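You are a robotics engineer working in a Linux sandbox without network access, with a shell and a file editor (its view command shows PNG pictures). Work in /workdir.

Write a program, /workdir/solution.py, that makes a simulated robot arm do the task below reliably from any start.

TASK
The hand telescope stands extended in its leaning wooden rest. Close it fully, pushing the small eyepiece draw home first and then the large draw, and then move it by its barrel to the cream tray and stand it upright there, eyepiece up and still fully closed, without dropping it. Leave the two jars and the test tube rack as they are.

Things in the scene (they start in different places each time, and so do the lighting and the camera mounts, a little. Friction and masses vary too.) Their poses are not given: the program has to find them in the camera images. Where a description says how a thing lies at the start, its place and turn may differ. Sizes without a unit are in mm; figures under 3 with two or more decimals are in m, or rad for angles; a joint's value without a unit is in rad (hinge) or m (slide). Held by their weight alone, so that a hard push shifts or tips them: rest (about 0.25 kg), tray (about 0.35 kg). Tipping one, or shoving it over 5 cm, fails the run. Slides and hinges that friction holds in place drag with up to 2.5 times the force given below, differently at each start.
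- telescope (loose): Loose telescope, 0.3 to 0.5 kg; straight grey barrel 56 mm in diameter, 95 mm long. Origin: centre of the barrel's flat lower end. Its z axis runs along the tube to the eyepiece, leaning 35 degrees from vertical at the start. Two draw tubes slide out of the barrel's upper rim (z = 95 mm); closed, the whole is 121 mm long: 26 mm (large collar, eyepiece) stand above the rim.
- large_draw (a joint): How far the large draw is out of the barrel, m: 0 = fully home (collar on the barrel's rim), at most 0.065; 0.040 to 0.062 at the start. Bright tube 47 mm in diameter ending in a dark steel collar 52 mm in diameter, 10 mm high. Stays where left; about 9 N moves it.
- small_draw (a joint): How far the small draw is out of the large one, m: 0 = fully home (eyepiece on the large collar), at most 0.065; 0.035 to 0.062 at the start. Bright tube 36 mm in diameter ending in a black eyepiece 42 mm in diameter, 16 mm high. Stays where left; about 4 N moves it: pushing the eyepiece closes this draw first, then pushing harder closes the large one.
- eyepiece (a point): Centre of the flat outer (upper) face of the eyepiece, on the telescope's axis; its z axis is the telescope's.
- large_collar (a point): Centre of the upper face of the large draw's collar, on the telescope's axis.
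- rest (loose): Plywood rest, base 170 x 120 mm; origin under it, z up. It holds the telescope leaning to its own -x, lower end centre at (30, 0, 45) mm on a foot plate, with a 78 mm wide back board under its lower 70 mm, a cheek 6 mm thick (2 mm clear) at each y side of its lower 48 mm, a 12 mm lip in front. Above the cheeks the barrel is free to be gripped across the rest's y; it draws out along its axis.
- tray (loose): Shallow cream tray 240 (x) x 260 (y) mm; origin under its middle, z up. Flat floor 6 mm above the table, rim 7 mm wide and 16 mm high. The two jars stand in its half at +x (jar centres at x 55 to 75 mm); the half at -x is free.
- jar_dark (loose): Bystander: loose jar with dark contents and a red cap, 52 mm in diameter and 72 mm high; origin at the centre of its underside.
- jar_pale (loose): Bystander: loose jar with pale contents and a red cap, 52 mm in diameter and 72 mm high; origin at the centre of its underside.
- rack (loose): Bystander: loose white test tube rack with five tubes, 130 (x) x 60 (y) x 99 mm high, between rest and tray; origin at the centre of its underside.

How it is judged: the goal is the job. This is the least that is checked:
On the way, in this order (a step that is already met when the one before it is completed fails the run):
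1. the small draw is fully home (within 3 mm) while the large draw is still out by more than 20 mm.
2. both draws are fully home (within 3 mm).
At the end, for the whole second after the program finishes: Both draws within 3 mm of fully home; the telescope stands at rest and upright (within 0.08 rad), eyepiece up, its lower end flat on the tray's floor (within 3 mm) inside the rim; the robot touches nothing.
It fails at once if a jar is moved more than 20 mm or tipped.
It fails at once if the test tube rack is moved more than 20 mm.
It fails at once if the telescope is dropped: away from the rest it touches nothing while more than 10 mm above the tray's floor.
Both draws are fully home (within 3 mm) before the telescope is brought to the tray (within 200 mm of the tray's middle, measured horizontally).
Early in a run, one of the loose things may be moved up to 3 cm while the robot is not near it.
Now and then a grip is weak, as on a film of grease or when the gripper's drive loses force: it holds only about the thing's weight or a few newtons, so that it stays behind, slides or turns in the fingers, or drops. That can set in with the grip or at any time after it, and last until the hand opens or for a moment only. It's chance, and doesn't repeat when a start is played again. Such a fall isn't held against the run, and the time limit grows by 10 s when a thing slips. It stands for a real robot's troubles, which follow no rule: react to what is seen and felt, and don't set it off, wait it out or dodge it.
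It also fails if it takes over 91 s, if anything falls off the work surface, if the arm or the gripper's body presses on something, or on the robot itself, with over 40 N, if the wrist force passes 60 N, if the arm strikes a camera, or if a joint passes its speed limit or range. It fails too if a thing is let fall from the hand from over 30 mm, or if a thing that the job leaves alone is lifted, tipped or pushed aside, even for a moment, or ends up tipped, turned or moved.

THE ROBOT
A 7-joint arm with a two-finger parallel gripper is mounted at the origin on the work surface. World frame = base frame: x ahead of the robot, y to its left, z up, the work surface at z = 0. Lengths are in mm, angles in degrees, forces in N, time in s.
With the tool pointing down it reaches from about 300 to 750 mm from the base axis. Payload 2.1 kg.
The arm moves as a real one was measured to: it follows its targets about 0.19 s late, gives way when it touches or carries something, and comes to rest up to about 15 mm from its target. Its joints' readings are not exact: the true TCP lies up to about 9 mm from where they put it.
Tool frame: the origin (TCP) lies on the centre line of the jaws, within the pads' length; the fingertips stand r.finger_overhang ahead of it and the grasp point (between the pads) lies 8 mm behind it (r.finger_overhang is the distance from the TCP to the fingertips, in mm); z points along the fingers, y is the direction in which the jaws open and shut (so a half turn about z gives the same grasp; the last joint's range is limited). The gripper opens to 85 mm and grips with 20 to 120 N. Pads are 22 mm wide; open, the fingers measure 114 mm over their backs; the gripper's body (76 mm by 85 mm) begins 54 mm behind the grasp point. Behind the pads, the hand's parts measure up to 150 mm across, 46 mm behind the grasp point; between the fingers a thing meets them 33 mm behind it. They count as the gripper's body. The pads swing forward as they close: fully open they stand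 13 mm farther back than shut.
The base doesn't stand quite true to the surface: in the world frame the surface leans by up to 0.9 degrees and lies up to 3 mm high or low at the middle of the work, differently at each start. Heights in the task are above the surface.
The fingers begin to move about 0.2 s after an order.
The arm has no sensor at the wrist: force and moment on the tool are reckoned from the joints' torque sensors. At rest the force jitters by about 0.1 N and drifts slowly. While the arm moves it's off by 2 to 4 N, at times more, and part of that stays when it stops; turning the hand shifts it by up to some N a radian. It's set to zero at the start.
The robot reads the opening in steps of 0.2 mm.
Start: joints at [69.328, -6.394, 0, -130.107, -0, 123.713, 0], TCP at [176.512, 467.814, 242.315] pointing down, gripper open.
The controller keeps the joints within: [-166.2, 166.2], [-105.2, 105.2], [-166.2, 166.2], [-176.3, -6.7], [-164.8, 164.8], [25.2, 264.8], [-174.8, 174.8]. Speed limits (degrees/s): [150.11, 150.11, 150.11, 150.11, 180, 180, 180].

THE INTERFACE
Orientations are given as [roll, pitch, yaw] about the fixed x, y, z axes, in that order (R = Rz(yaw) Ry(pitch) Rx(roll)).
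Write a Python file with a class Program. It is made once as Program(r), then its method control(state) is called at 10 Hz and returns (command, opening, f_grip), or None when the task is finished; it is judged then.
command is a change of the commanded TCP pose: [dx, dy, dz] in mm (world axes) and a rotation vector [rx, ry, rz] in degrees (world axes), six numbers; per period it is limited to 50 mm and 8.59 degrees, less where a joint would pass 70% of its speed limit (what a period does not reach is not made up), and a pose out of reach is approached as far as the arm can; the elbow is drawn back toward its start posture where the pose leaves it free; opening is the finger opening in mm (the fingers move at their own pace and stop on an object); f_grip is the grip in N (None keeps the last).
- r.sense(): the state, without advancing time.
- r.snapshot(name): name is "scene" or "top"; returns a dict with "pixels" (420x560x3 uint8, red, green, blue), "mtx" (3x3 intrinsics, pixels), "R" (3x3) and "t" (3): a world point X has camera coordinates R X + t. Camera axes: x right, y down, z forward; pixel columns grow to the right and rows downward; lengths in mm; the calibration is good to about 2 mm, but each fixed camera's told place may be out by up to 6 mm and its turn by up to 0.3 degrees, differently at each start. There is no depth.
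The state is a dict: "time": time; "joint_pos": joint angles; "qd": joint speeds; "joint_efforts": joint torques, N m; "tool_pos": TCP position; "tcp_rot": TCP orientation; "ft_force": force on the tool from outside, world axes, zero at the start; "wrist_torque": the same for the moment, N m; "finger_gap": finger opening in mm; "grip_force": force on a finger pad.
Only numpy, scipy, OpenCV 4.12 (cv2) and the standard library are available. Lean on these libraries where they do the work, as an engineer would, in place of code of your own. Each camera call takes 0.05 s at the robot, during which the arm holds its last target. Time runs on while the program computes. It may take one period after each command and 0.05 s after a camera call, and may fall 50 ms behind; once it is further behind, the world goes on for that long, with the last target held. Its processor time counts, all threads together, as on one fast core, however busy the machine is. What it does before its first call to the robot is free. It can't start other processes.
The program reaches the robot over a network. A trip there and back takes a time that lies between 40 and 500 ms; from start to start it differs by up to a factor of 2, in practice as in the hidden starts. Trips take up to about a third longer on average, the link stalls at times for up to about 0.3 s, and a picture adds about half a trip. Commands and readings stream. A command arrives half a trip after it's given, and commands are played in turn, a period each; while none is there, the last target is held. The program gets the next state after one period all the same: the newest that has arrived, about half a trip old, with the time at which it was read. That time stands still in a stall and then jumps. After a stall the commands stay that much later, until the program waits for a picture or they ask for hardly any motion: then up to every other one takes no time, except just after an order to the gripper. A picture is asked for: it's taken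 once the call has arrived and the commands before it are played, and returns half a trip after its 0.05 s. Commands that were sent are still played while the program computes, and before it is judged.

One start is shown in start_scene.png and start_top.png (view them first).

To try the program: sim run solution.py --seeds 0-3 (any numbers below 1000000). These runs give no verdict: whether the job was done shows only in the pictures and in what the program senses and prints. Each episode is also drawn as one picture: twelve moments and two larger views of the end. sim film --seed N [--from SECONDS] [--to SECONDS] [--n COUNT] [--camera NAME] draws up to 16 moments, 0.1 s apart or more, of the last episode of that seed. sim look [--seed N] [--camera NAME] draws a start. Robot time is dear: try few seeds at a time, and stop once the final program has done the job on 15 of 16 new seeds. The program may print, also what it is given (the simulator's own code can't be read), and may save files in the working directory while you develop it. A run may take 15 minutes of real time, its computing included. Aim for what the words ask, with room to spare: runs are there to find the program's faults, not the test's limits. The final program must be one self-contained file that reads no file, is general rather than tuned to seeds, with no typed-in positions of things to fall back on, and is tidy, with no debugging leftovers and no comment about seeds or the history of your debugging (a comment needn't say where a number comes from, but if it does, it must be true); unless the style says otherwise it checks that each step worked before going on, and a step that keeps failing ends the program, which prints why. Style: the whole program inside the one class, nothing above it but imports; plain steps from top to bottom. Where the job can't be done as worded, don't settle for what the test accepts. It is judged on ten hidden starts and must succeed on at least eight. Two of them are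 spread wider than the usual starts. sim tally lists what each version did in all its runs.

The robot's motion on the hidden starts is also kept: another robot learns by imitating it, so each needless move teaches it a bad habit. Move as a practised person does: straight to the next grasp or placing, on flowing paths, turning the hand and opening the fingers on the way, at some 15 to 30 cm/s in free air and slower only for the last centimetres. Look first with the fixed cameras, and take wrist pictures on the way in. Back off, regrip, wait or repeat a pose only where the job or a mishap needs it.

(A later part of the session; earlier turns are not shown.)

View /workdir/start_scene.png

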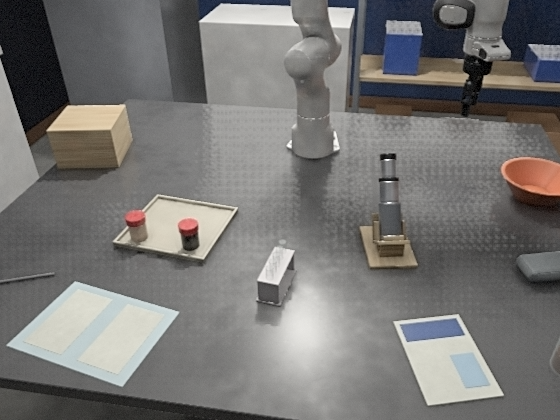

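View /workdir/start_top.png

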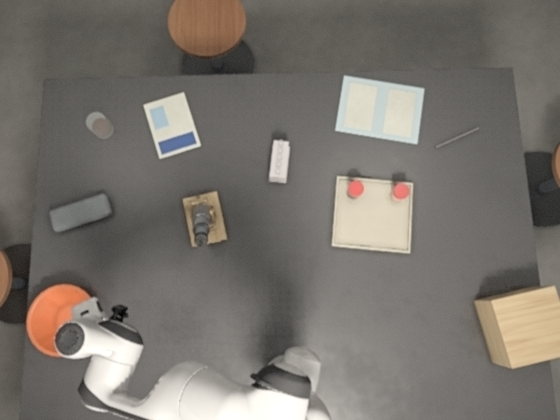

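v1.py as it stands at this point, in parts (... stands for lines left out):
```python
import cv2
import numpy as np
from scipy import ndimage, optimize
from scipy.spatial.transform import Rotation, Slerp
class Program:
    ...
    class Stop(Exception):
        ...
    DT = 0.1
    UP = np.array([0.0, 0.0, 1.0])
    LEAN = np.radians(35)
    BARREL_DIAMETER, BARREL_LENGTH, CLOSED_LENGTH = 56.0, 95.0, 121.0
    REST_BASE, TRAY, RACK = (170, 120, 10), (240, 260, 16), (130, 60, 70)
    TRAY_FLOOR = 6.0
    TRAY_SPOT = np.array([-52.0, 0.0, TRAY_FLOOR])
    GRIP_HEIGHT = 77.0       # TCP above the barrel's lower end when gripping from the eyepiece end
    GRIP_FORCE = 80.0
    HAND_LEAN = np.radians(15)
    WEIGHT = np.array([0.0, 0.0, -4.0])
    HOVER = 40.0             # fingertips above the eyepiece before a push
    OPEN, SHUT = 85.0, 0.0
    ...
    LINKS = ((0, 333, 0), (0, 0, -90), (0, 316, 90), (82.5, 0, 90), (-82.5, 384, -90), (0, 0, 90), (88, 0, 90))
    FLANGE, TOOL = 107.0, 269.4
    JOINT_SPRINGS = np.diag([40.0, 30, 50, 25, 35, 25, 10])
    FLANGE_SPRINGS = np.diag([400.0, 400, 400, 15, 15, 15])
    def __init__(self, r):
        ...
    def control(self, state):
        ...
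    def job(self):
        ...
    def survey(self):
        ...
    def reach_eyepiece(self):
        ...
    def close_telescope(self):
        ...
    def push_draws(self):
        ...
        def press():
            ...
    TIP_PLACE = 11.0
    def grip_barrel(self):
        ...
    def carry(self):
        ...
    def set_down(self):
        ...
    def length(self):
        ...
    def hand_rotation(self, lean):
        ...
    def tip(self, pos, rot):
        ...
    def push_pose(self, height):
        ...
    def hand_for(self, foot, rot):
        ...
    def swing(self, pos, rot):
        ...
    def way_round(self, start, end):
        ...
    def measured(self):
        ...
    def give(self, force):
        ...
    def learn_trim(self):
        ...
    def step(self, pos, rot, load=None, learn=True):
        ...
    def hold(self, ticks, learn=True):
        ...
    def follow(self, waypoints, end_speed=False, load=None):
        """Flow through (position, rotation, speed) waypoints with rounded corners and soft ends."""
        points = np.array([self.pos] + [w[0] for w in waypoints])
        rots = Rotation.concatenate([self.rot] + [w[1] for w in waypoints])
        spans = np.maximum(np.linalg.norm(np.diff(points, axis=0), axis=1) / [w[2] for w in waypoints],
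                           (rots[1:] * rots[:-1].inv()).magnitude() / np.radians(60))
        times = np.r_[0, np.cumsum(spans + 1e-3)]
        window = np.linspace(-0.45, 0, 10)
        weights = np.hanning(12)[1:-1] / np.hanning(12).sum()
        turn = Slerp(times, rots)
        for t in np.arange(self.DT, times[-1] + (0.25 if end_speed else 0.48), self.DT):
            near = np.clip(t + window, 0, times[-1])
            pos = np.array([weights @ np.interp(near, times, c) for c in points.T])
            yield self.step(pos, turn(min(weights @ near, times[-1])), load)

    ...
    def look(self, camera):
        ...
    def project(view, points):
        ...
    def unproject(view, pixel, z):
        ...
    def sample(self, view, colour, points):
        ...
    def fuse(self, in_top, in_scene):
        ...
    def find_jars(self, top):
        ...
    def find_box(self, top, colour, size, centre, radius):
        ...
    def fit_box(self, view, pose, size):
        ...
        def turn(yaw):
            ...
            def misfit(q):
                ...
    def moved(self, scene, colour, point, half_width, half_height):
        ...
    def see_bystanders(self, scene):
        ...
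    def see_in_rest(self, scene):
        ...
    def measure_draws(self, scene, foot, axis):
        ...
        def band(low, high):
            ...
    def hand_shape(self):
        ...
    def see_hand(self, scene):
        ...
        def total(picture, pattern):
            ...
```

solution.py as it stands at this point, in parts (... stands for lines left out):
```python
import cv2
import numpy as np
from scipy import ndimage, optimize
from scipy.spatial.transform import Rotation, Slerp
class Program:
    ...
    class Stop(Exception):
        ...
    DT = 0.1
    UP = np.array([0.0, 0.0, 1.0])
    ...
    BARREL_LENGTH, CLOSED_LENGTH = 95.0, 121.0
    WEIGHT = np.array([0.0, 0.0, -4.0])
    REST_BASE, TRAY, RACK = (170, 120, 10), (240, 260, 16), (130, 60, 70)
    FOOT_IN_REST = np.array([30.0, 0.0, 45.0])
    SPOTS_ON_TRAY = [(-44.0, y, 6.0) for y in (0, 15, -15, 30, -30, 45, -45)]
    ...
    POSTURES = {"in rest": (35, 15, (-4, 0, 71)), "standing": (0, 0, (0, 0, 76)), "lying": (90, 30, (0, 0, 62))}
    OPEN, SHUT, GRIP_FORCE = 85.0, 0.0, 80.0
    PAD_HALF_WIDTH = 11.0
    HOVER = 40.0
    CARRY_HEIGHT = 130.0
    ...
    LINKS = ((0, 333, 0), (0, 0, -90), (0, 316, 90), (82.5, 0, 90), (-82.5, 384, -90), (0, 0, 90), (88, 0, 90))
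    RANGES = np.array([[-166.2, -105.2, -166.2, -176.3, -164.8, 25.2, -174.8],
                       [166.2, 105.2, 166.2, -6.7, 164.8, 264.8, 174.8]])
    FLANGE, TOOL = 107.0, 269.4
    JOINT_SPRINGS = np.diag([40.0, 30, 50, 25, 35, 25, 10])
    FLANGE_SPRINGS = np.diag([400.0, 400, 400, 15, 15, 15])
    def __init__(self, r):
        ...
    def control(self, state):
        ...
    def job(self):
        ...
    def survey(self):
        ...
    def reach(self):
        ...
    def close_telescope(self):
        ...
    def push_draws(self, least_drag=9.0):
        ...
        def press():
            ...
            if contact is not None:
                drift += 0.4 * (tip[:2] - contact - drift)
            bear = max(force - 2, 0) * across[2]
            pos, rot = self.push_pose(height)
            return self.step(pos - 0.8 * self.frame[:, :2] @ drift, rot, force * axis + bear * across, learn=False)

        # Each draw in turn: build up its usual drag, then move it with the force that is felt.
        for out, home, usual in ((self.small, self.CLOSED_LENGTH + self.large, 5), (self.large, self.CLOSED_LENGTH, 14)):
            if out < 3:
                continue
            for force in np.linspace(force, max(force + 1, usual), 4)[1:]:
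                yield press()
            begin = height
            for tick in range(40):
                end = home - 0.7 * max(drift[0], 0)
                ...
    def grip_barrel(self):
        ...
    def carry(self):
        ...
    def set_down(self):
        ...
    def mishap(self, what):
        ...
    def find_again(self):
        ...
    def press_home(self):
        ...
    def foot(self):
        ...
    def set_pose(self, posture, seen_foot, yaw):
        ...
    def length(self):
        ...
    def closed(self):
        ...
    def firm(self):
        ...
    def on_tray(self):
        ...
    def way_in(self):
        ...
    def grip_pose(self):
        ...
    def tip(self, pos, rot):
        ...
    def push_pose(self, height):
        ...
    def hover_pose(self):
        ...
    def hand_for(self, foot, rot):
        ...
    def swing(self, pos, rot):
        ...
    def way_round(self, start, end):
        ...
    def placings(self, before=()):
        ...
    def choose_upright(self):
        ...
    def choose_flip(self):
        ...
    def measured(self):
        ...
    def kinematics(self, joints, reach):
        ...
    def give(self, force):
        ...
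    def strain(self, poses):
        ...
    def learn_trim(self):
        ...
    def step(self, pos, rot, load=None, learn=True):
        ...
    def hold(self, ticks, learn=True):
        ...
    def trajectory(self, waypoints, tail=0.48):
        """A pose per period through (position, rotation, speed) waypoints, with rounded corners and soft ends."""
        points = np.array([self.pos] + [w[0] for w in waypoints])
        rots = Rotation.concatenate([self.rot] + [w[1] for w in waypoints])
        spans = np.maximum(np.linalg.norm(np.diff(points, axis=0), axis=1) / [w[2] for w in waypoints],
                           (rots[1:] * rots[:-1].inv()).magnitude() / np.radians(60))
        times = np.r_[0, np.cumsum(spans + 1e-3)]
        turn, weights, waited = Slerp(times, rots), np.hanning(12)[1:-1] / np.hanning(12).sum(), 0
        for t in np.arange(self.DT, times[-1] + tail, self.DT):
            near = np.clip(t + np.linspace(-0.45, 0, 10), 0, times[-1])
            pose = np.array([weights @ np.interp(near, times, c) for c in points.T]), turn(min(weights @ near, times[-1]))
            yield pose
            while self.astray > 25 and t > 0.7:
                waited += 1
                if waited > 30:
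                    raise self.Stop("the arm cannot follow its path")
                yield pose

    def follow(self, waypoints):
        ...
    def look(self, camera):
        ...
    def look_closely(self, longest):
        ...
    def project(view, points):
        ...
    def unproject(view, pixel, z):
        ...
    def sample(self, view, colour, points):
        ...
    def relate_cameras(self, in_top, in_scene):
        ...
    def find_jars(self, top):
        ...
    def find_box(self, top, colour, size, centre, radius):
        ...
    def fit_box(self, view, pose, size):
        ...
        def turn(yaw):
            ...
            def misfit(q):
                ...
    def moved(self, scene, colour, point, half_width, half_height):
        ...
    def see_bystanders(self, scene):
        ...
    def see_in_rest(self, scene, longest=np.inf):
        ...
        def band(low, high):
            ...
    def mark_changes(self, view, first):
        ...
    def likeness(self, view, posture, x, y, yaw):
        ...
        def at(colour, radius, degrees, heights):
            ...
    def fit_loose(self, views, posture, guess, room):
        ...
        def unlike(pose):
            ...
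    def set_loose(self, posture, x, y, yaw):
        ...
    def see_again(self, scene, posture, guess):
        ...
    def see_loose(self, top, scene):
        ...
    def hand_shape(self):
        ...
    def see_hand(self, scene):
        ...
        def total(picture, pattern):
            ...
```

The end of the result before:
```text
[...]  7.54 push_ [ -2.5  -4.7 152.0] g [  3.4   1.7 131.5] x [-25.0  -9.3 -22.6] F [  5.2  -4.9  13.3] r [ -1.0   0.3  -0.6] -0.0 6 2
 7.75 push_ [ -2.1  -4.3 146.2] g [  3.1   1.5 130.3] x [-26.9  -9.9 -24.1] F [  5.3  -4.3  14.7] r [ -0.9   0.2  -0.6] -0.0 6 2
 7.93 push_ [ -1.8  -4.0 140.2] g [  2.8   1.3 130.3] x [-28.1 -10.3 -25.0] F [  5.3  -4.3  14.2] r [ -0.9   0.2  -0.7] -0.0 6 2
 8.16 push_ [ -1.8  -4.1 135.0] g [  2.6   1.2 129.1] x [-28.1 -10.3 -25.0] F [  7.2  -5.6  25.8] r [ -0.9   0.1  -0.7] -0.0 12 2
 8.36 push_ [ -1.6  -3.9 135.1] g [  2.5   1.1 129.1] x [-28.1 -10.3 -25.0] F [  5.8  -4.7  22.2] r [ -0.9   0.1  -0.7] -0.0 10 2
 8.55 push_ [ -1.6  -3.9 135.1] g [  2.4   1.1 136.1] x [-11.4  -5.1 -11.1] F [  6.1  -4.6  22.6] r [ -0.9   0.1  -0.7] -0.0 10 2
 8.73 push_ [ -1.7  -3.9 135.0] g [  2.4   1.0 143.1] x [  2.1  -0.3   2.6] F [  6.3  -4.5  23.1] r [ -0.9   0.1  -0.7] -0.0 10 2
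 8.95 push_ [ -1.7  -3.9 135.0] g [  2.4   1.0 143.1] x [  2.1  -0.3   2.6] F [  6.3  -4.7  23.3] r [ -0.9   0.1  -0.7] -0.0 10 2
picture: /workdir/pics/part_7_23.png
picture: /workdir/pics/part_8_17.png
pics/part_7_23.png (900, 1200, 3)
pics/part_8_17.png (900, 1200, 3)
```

```bash
cd /workdir && sim film --seed 23 --from 5.7 --to 6.9 --n 4 --camera scene; sim film --seed 17 --from 5.9 --to 7.1 --n 4 --camera scene; ls -t pics | head -2
```

View /workdir/pics/part_9_23.png

View /workdir/pics/part_10_17.png

```text
picture: /workdir/pics/part_9_23.png
picture: /workdir/pics/part_10_17.png
part_10_17.png
part_9_23.png
```

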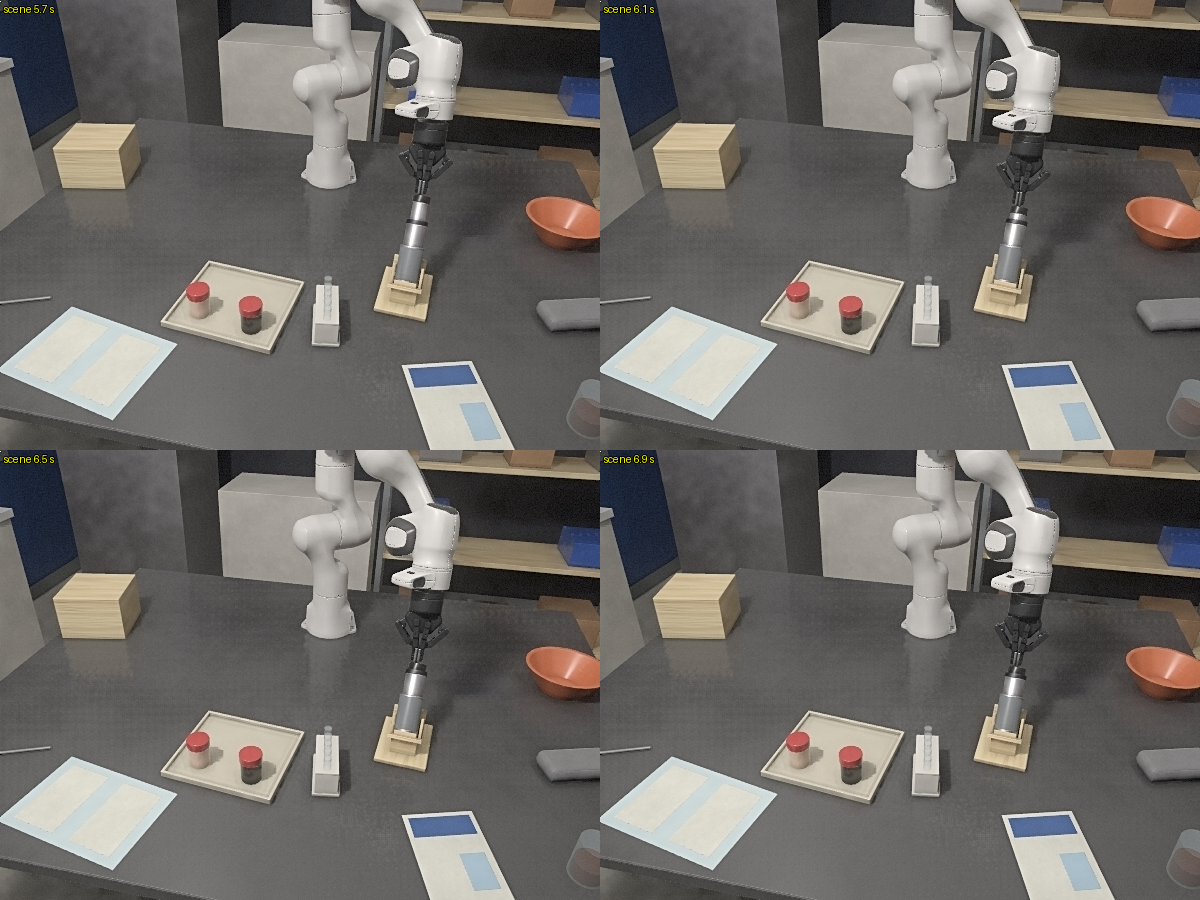

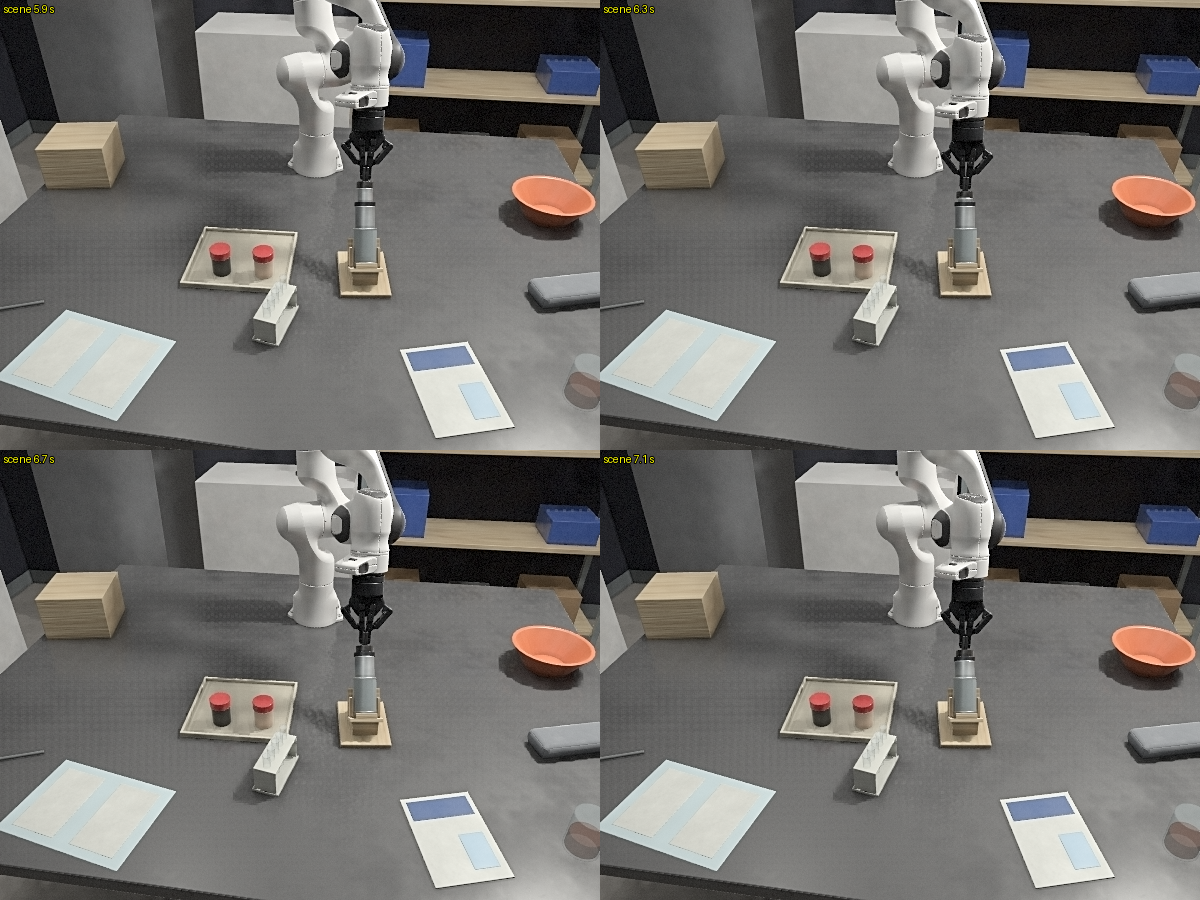

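```bash
cd /workdir && cp solution.py v3_debug.py && sed -i '/self\.contrast = /d;/self\.liked = /d;/self\.fits = /d;/self\.match = /d' solution.py && awk 'length>120{print FILENAME":"FNR": "length}' solution.py; python3 -m pyflakes solution.py 2>&1 | head; python3 - <<'E'
import re,ast
s=open('/workdir/solution.py').read()
for n in sorted(set(re.findall(r'\b[A-Z][A-Z_]{2,}\b',s))|set(re.findall(r'self\.(\w+)',s))|set(re.findall(r'def (\w+)',s))):
    if len(re.findall(r'\b'+n+r'\b',s))<2: print('once:',n)
t=ast.parse(s); print([type(n).__name__ for n in t.body], s.count('\n'))
E
grep -n -i 'seed\|debug\|print' solution.py; sed -n 668,745p solution.py
```

```text
solution.py:168: 121
solution.py:525: 122
once: BORDER_REPLICATE
once: INTER_LINEAR
once: TM_CCOEFF_NORMED
once: TM_CCORR
once: WARP_INVERSE_MAP
once: ZYZ
once: __init__
once: control
['Import', 'Import', 'ImportFrom', 'ImportFrom', 'ClassDef'] 838
63:            print("Stopped:", why)
82:        print("The telescope stands closed on the tray.")
301:        print(f"{self.state['time']:.1f} s: {what}")
744:                                              maxiter=25, polish=False, vectorized=True, updating="deferred", seed=0)
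        self.spot = max(spots, key=lambda spot: min(110, *np.linalg.norm(jars - spot[:2], axis=1)))
        rack, yaw = self.first_rack[:2], self.first_rack[2]
        rack = rack + self.moved(scene, "white", np.r_[rack, 45], 18, 26)[:2]
        self.obstacles = np.vstack([jars, rack + np.outer([-45, 0, 45], [np.cos(yaw), np.sin(yaw)])])

    def see_in_rest(self, scene, longest=np.inf):
        """Take the telescope's pose from that of its rest, and measure the draws. False if it is not there.

        A length well above longest is believed only on clear evidence, as the hand and its shadow are dark too.
        """
        moved = self.moved(scene, "wood", np.r_[self.first_rest[:2], 20], 32, 28)
        rest = self.fit_box(scene, self.first_rest + moved * [1, 1, 0], self.REST_BASE)
        foot = np.r_[rest[:2], 0] + Rotation.from_euler("z", rest[2]).apply(self.FOOT_IN_REST)
        self.set_pose("in rest", foot, rest[2])

        # The shade along the side that faces the camera shows collar and eyepiece as dark bands.
        axis = self.frame[:, 2]
        side = np.cross(axis, scene["eye"] - foot)
        side /= np.linalg.norm(side)
        angles = np.radians(np.linspace(-45, 45, 9))
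        ring = np.outer(np.cos(angles), np.cross(side, axis)) + np.outer(np.sin(angles), side)
        heights = np.arange(60, 280, 0.5)
        shade = np.median(self.sample(scene, "shade", foot + heights[:, None, None] * axis + 23 * ring), axis=1)
        total = np.cumsum(shade) * 0.5

        def band(low, high):
            return (np.interp(high, heights, total) - np.interp(low, heights, total)) / (high - low)

        large, small = np.mgrid[-5:68:0.5, 0:68:0.5]
        collar, end = self.BARREL_LENGTH + large, self.CLOSED_LENGTH + large + small
        score = band(collar - 7, collar) - band(collar, collar + 10) + 0.7 * (band(end, end + 6) - band(end - 8, end))
        score += np.clip(small / 6, 0, 1) * (0.7 * (band(end - 23, end - 16) - band(end - 16, end - 8))
                                             + 0.5 * (band(collar + 11, collar + 17) - band(collar + 2, collar + 9)))
        k = (score - 0.4 * (end > longest + 12)).argmax()
        self.large, self.small = large.flat[k], small.flat[k]
        back_board = self.sample(scene, "wood", foot + np.arange(25, 65, 5)[:, None, None] * axis + 14 * ring)
        return score.flat[k] > 0.3 and np.median(back_board) < 0.3

    def mark_changes(self, view, first):
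        """Add maps of how a picture differs from the first. The barrel is bluer than table or tray; shadows are not."""
        darker, bluer = first["shade"] - view["shade"], first["yellow"] - view["yellow"]
        not_wood = 1 - np.maximum(view["wood"], first["wood"])
        view.update(changed=np.clip(abs(darker) / 0.25 + abs(bluer) / 0.05 - 0.15, 0, 1) * not_wood,
                    darker=np.clip(darker / 0.4, -1, 1), bluer=np.clip(bluer / 0.012, -1, 1) * not_wood)

    def likeness(self, view, posture, x, y, yaw):
        """For arrays of poses of its middle: how much the picture looks like the closed telescope there."""
        flat = np.c_[-np.cos(yaw), -np.sin(yaw), 0 * x]
        axis = flat if posture == "lying" else 0 * flat + self.UP
        foot = np.c_[x, y, 0 * x + 3] + (28 * self.UP - 60 * axis if posture == "lying" else 0)
        side = np.cross(axis, view["eye"] - foot)
        side /= np.linalg.norm(side, axis=1, keepdims=True)
        frames = np.stack([np.cross(side, axis), side, axis], axis=1)

        def at(colour, radius, degrees, heights):
            angle, height = (g.ravel() for g in np.meshgrid(np.radians(degrees), heights))
            local = np.c_[radius * np.cos(angle), radius * np.sin(angle), height]
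            return self.sample(view, colour, foot[:, None] + local @ frames)

        front, edges, barrel = (-50, -25, 0, 25, 50), (-90, 90), (8, 24, 40, 56, 72, 88)
        head = np.c_[at("shade", 26, front, [100]), at("shade", 21, front, [110, 116])].mean(1)
        new = (at("changed", 28, front, barrel).mean(1) + at("changed", 21, front, [100, 110, 116]).mean(1)) / 2
        around = np.c_[at("changed", 35, edges, barrel), at("changed", 30, edges, [110, 118])].mean(1)
        outline = sum(abs(at(colour, 24, edges, barrel) - at(colour, 32, edges, barrel)) / scale
                      for colour, scale in (("shade", 0.3), ("yellow", 0.05)))
        dark = np.clip(at("shade", 28, front, [80, 88]).mean(1) - head, -0.5, 0.7)
        dark += 0.4 * at("darker", 21, front, [100, 110, 116]).mean(1)
        blue = at("bluer", 28, front, barrel).mean(1) - 0.5 * at("bluer", 37, edges, barrel).clip(0).mean(1)
        return new - 0.6 * around + new * (dark + 0.6 * blue + 0.6 * np.clip(outline, 0, 1).mean(1))

    def fit_loose(self, views, posture, guess, room):
        """The best (likeness, (x, y, yaw)) within room of a guess, over the views together."""
        def unlike(pose):
            return -np.mean([self.likeness(view, posture, *pose) for view in views], axis=0)

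        fit = optimize.differential_evolution(unlike, np.c_[np.subtract(guess, room), np.add(guess, room)], popsize=20,
                                              maxiter=25, polish=False, vectorized=True, updating="deferred", seed=0)
        return -fit.fun, fit.x
```

```bash
cd /workdir && python3 - <<'E'
s=open('solution.py').read()
def rep(a,b):
    global s
    assert s.count(a)==1,a
    s=s.replace(a,b)
rep('''        for out, home, usual in ((self.small, self.CLOSED_LENGTH + self.large, 5), (self.large, self.CLOSED_LENGTH, 14)):
''','''        draws = (self.small, self.CLOSED_LENGTH + self.large, 5), (self.large, self.CLOSED_LENGTH, 14)
        for out, home, usual in draws:
''')
rep('''            pose = np.array([weights @ np.interp(near, times, c) for c in points.T]), turn(min(weights @ near, times[-1]))
''','''            pos = np.array([weights @ np.interp(near, times, c) for c in points.T])
            pose = pos, turn(min(weights @ near, times[-1]))
''')
open('solution.py','w').write(s)
E
sim run solution.py --seeds 100-107
```

```text
seed 100: ran (21.17 s, 0.26 s of it while the program computed)
  peaks (forces smoothed over 0.04 s; joint_speed as a share of its limit): {'wrist_N': 21.5, 'joint_speed': 0.26}
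  printed:
    The telescope stands closed on the tray.
seed 101: ran (20.15 s, 0.22 s of it while the program computed)
  peaks (forces smoothed over 0.04 s; joint_speed as a share of its limit): {'wrist_N': 23.58, 'joint_speed': 0.31}
  printed:
    The telescope stands closed on the tray.
seed 102: ran (19.87 s, 0.41 s of it while the program computed)
  peaks (forces smoothed over 0.04 s; joint_speed as a share of its limit): {'wrist_N': 20.03, 'joint_speed': 0.34}
  printed:
    The telescope stands closed on the tray.
seed 103: ran (23.01 s, 0.23 s of it while the program computed)
  peaks (forces smoothed over 0.04 s; joint_speed as a share of its limit): {'wrist_N': 23.43, 'joint_speed': 0.38}
  printed:
    The telescope stands closed on the tray.
seed 104: ran (19.06 s, 0.22 s of it while the program computed)
  peaks (forces smoothed over 0.04 s; joint_speed as a share of its limit): {'wrist_N': 19.85, 'joint_speed': 0.35}
  printed:
    The telescope stands closed on the tray.
seed 105: ran (21.63 s, 0.5 s of it while the program computed)
  peaks (forces smoothed over 0.04 s; joint_speed as a share of its limit): {'wrist_N': 25.08, 'joint_speed': 0.36}
  printed:
    The telescope stands closed on the tray.
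seed 106: ran (27.52 s, 0.4 s of it while the program computed)
  peaks (forces smoothed over 0.04 s; joint_speed as a share of its limit): {'wrist_N': 25.3, 'joint_speed': 0.4}
  printed:
    14.2 s: the grip went weak as the lift began
    The telescope stands closed on the tray.
seed 107: ran (21.01 s, 0.42 s of it while the program computed)
  peaks (forces smoothed over 0.04 s; joint_speed as a share of its limit): {'wrist_N': 15.74, 'joint_speed': 0.36}
  printed:
    The telescope stands closed on the tray.
seed 100 drawn, picture: /workdir/pics/film_84_100.png
seed 101 drawn, picture: /workdir/pics/film_84_101.png
seed 102 drawn, picture: /workdir/pics/film_84_102.png
seed 103 drawn, picture: /workdir/pics/film_84_103.png
seed 104 drawn, picture: /workdir/pics/film_84_104.png
seed 105 drawn, picture: /workdir/pics/film_84_105.png
seed 106 drawn, picture: /workdir/pics/film_84_106.png
seed 107 drawn, picture: /workdir/pics/film_84_107.png
8 run
```

```bash
cd /workdir && cat > ends.py <<'E'
import sys,glob,cv2,numpy as np
t=[]
for s in sys.argv[1:]:
    f=sorted(glob.glob(f'pics/film_*_{s}.png'),key=lambda f:int(f.split('_')[1]))[-1]; im=cv2.imread(f)
    a=im[0:225,0:300]; e=im[675:,600:]
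    e=cv2.resize(e[150:390,120:520],None,fx=1.6,fy=1.6,interpolation=cv2.INTER_CUBIC); a=cv2.resize(a[75:195,60:260],(320,192),interpolation=cv2.INTER_CUBIC)
    c=np.zeros((384,960,3),np.uint8); c[:,320:]=e; c[:192,:320]=a; c[192:,:320]=cv2.resize(im[675:,:600][110:350,80:480],(320,192),interpolation=cv2.INTER_AREA)
    cv2.putText(c,s,(330,25),0,0.8,(0,255,255),2); t.append(c)
cv2.imwrite('all.png',np.vstack([np.hstack(t[i:i+2]) for i in range(0,len(t),2)]))
E
python3 ends.py $(seq 100 107)
```

View /workdir/all.png

View /workdir/pics/film_84_106.png

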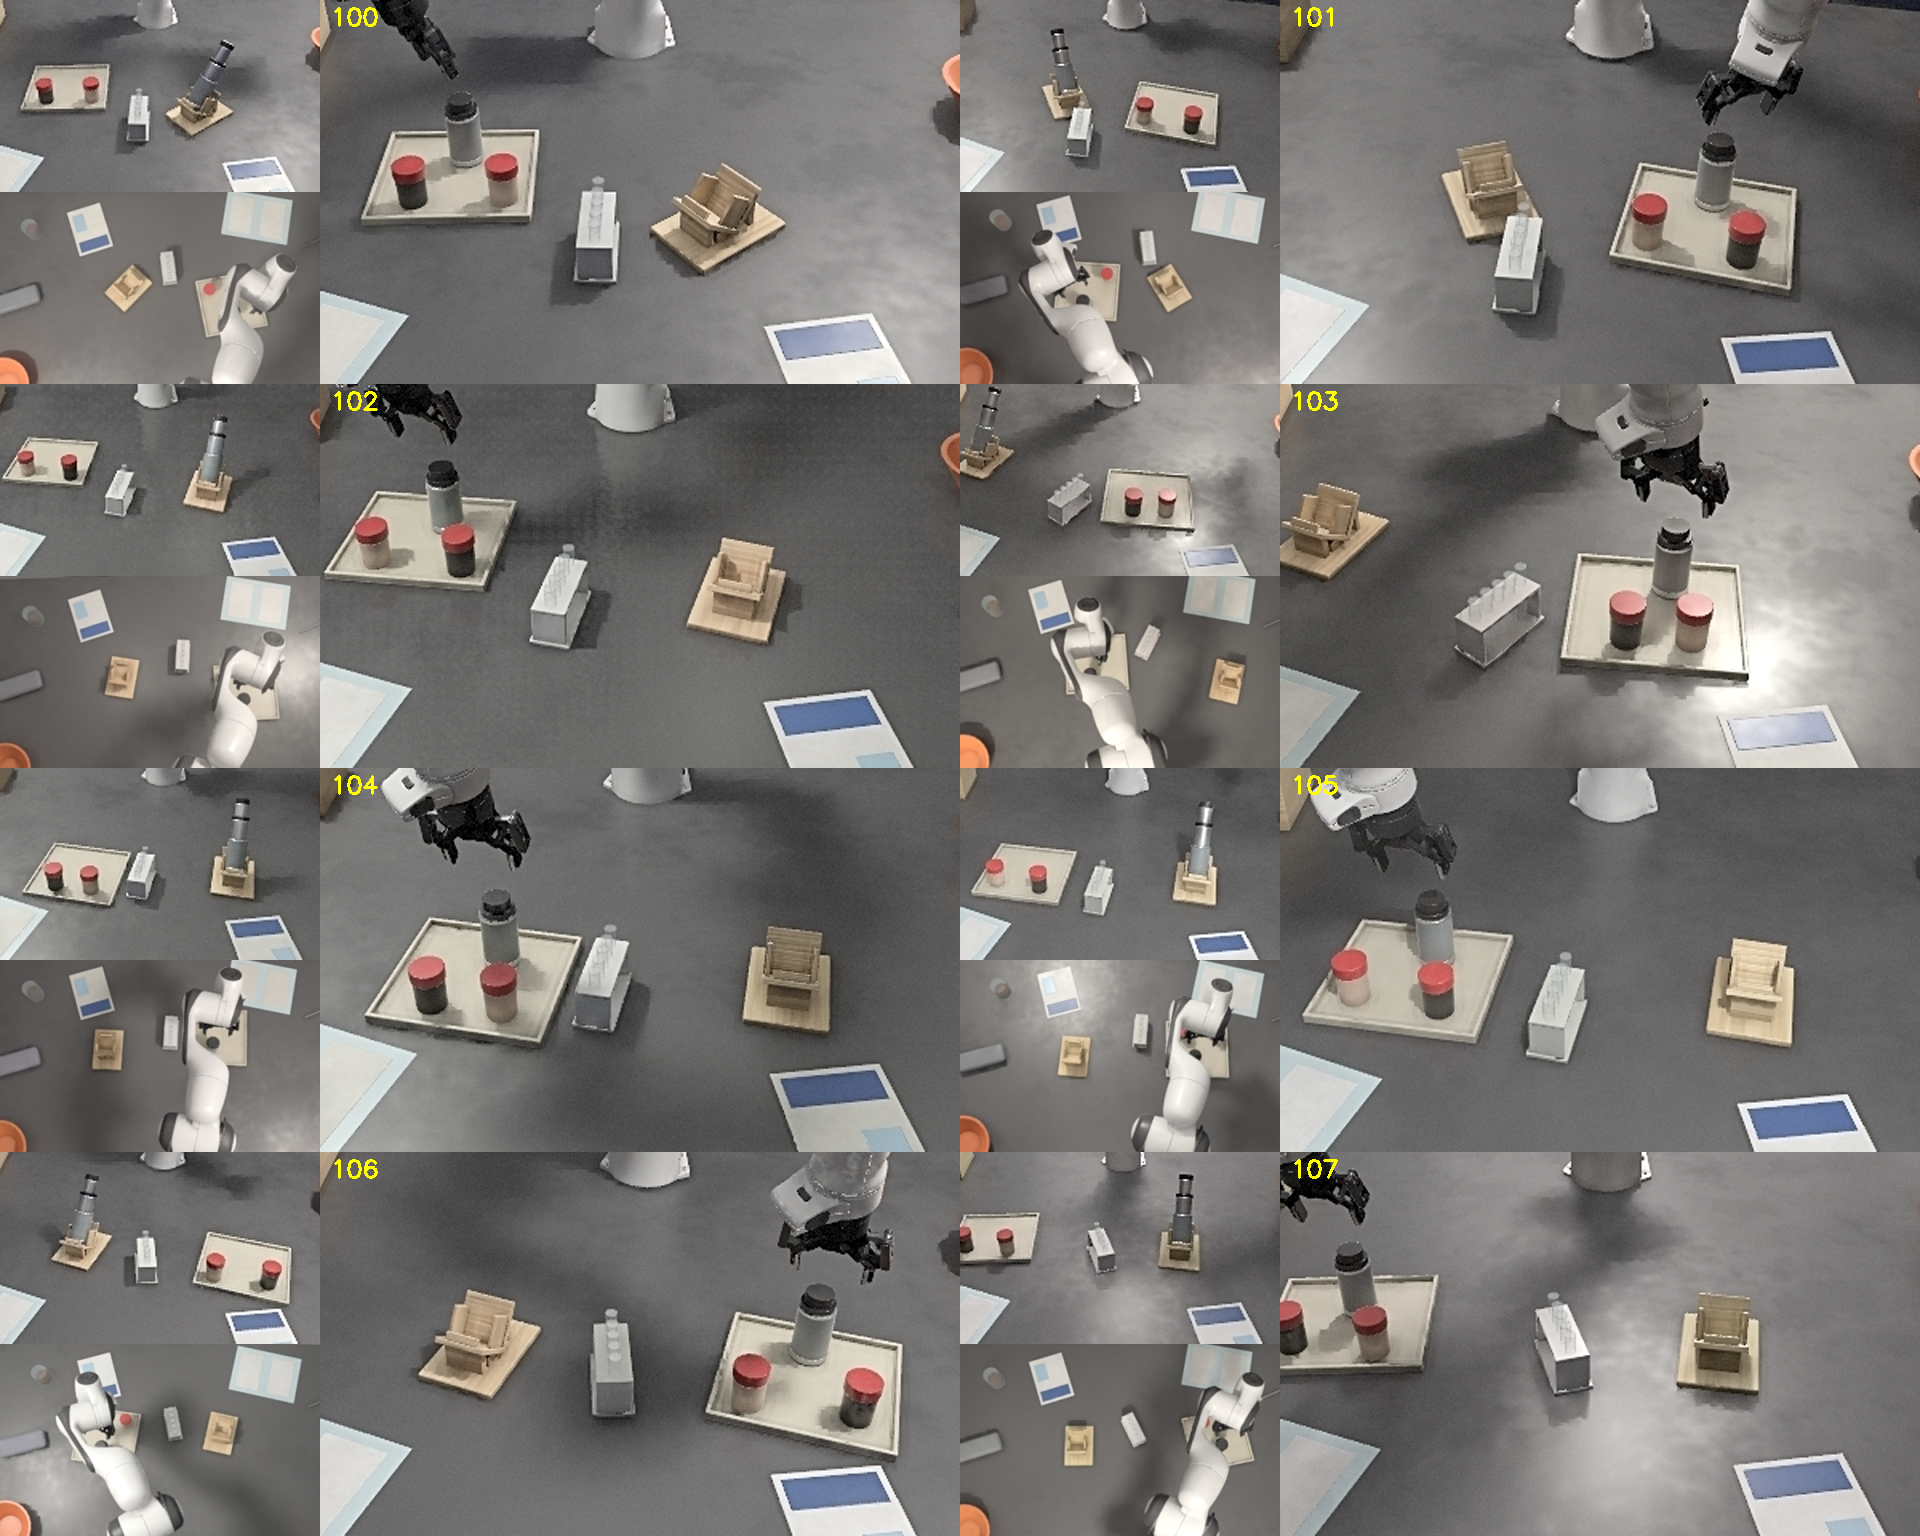

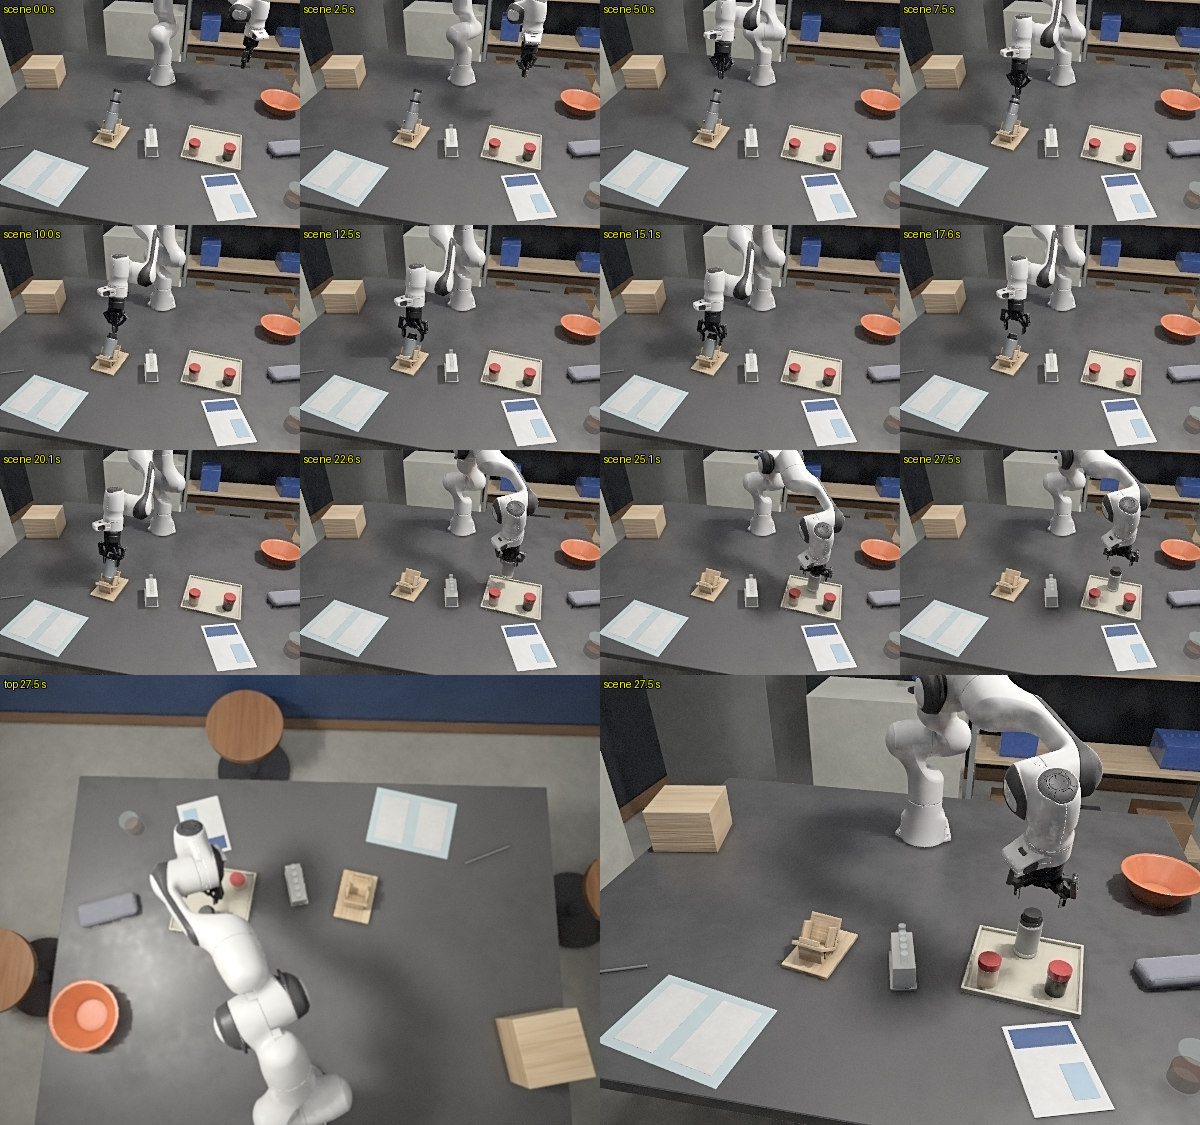

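```bash
cd /workdir && sim run solution.py --seeds 108-115 | grep -v drawn; python3 ends.py $(seq 108 115); sim tally | tail -4
```

View /workdir/all.png

```text
seed 108: ran (20.15 s, 0.23 s of it while the program computed)
  peaks (forces smoothed over 0.04 s; joint_speed as a share of its limit): {'wrist_N': 21.96, 'joint_speed': 0.32}
  printed:
    The telescope stands closed on the tray.
seed 109: ran (22.47 s, 0.25 s of it while the program computed)
  peaks (forces smoothed over 0.04 s; joint_speed as a share of its limit): {'wrist_N': 23.84, 'joint_speed': 0.4}
  printed:
    The telescope stands closed on the tray.
seed 110: ran (20.28 s, 0.46 s of it while the program computed)
  peaks (forces smoothed over 0.04 s; joint_speed as a share of its limit): {'wrist_N': 19.27, 'joint_speed': 0.38}
  printed:
    The telescope stands closed on the tray.
seed 111: ran (20.47 s, 0.13 s of it while the program computed)
  peaks (forces smoothed over 0.04 s; joint_speed as a share of its limit): {'wrist_N': 20.25, 'joint_speed': 0.4}
  printed:
    The telescope stands closed on the tray.
seed 112: ran (19.98 s, 0.31 s of it while the program computed)
  peaks (forces smoothed over 0.04 s; joint_speed as a share of its limit): {'wrist_N': 20.54, 'joint_speed': 0.29}
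  printed:
    The telescope stands closed on the tray.
seed 113: ran (22.0 s, 0.42 s of it while the program computed)
  peaks (forces smoothed over 0.04 s; joint_speed as a share of its limit): {'wrist_N': 22.49, 'joint_speed': 0.4}
  printed:
    The telescope stands closed on the tray.
seed 114: ran (22.62 s, 0.17 s of it while the program computed)
  peaks (forces smoothed over 0.04 s; joint_speed as a share of its limit): {'wrist_N': 22.79, 'joint_speed': 0.3}
  printed:
    The telescope stands closed on the tray.
seed 115: ran (24.27 s, 0.23 s of it while the program computed)
  peaks (forces smoothed over 0.04 s; joint_speed as a share of its limit): {'wrist_N': 20.36, 'joint_speed': 0.23}
  printed:
    The telescope stands closed on the tray.
8 run
version 10, dev4.py: 4 runs, on seeds 23-26; peak wrist force 22 N, highest fall 0 mm, largest shift of a thing to be left alone 0 mm
version 11, dev3.py: 6 runs, on seeds 15-20; peak wrist force 25 N, highest fall 111 mm, largest shift of a thing to be left alone 2 mm
version 12, dev3.py: 6 runs, on seeds 15-20; peak wrist force 36 N, highest fall 70 mm, largest shift of a thing to be left alone 2 mm
version 13, solution.py as it stands: 16 runs, on seeds 100-115; peak wrist force 25 N, highest fall 0 mm, largest shift of a thing to be left alone 0 mm
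```

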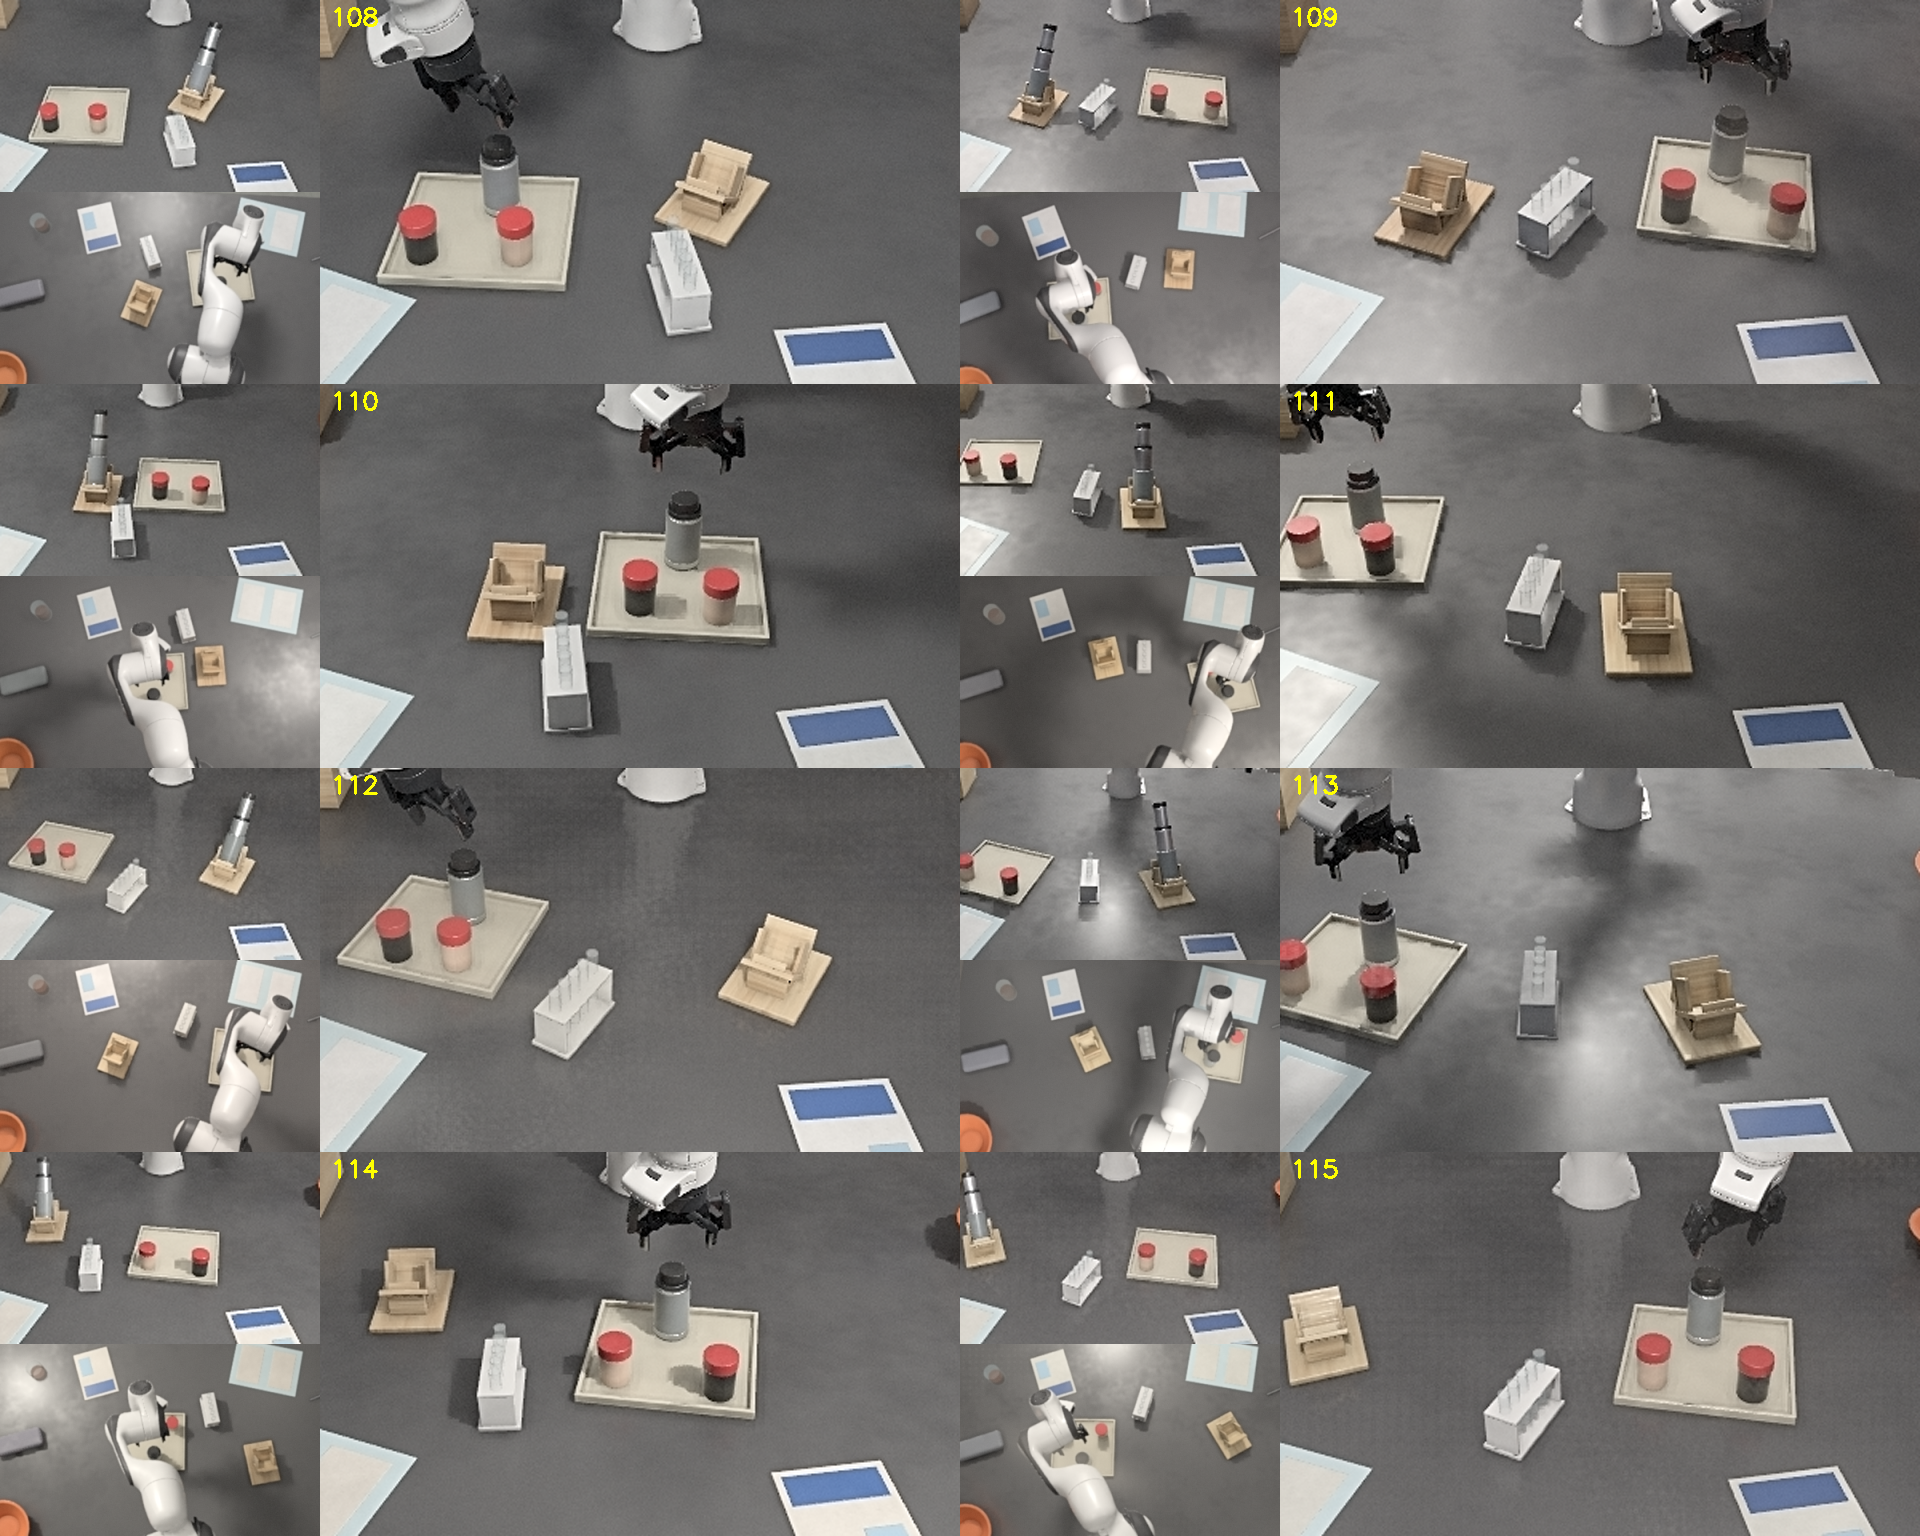

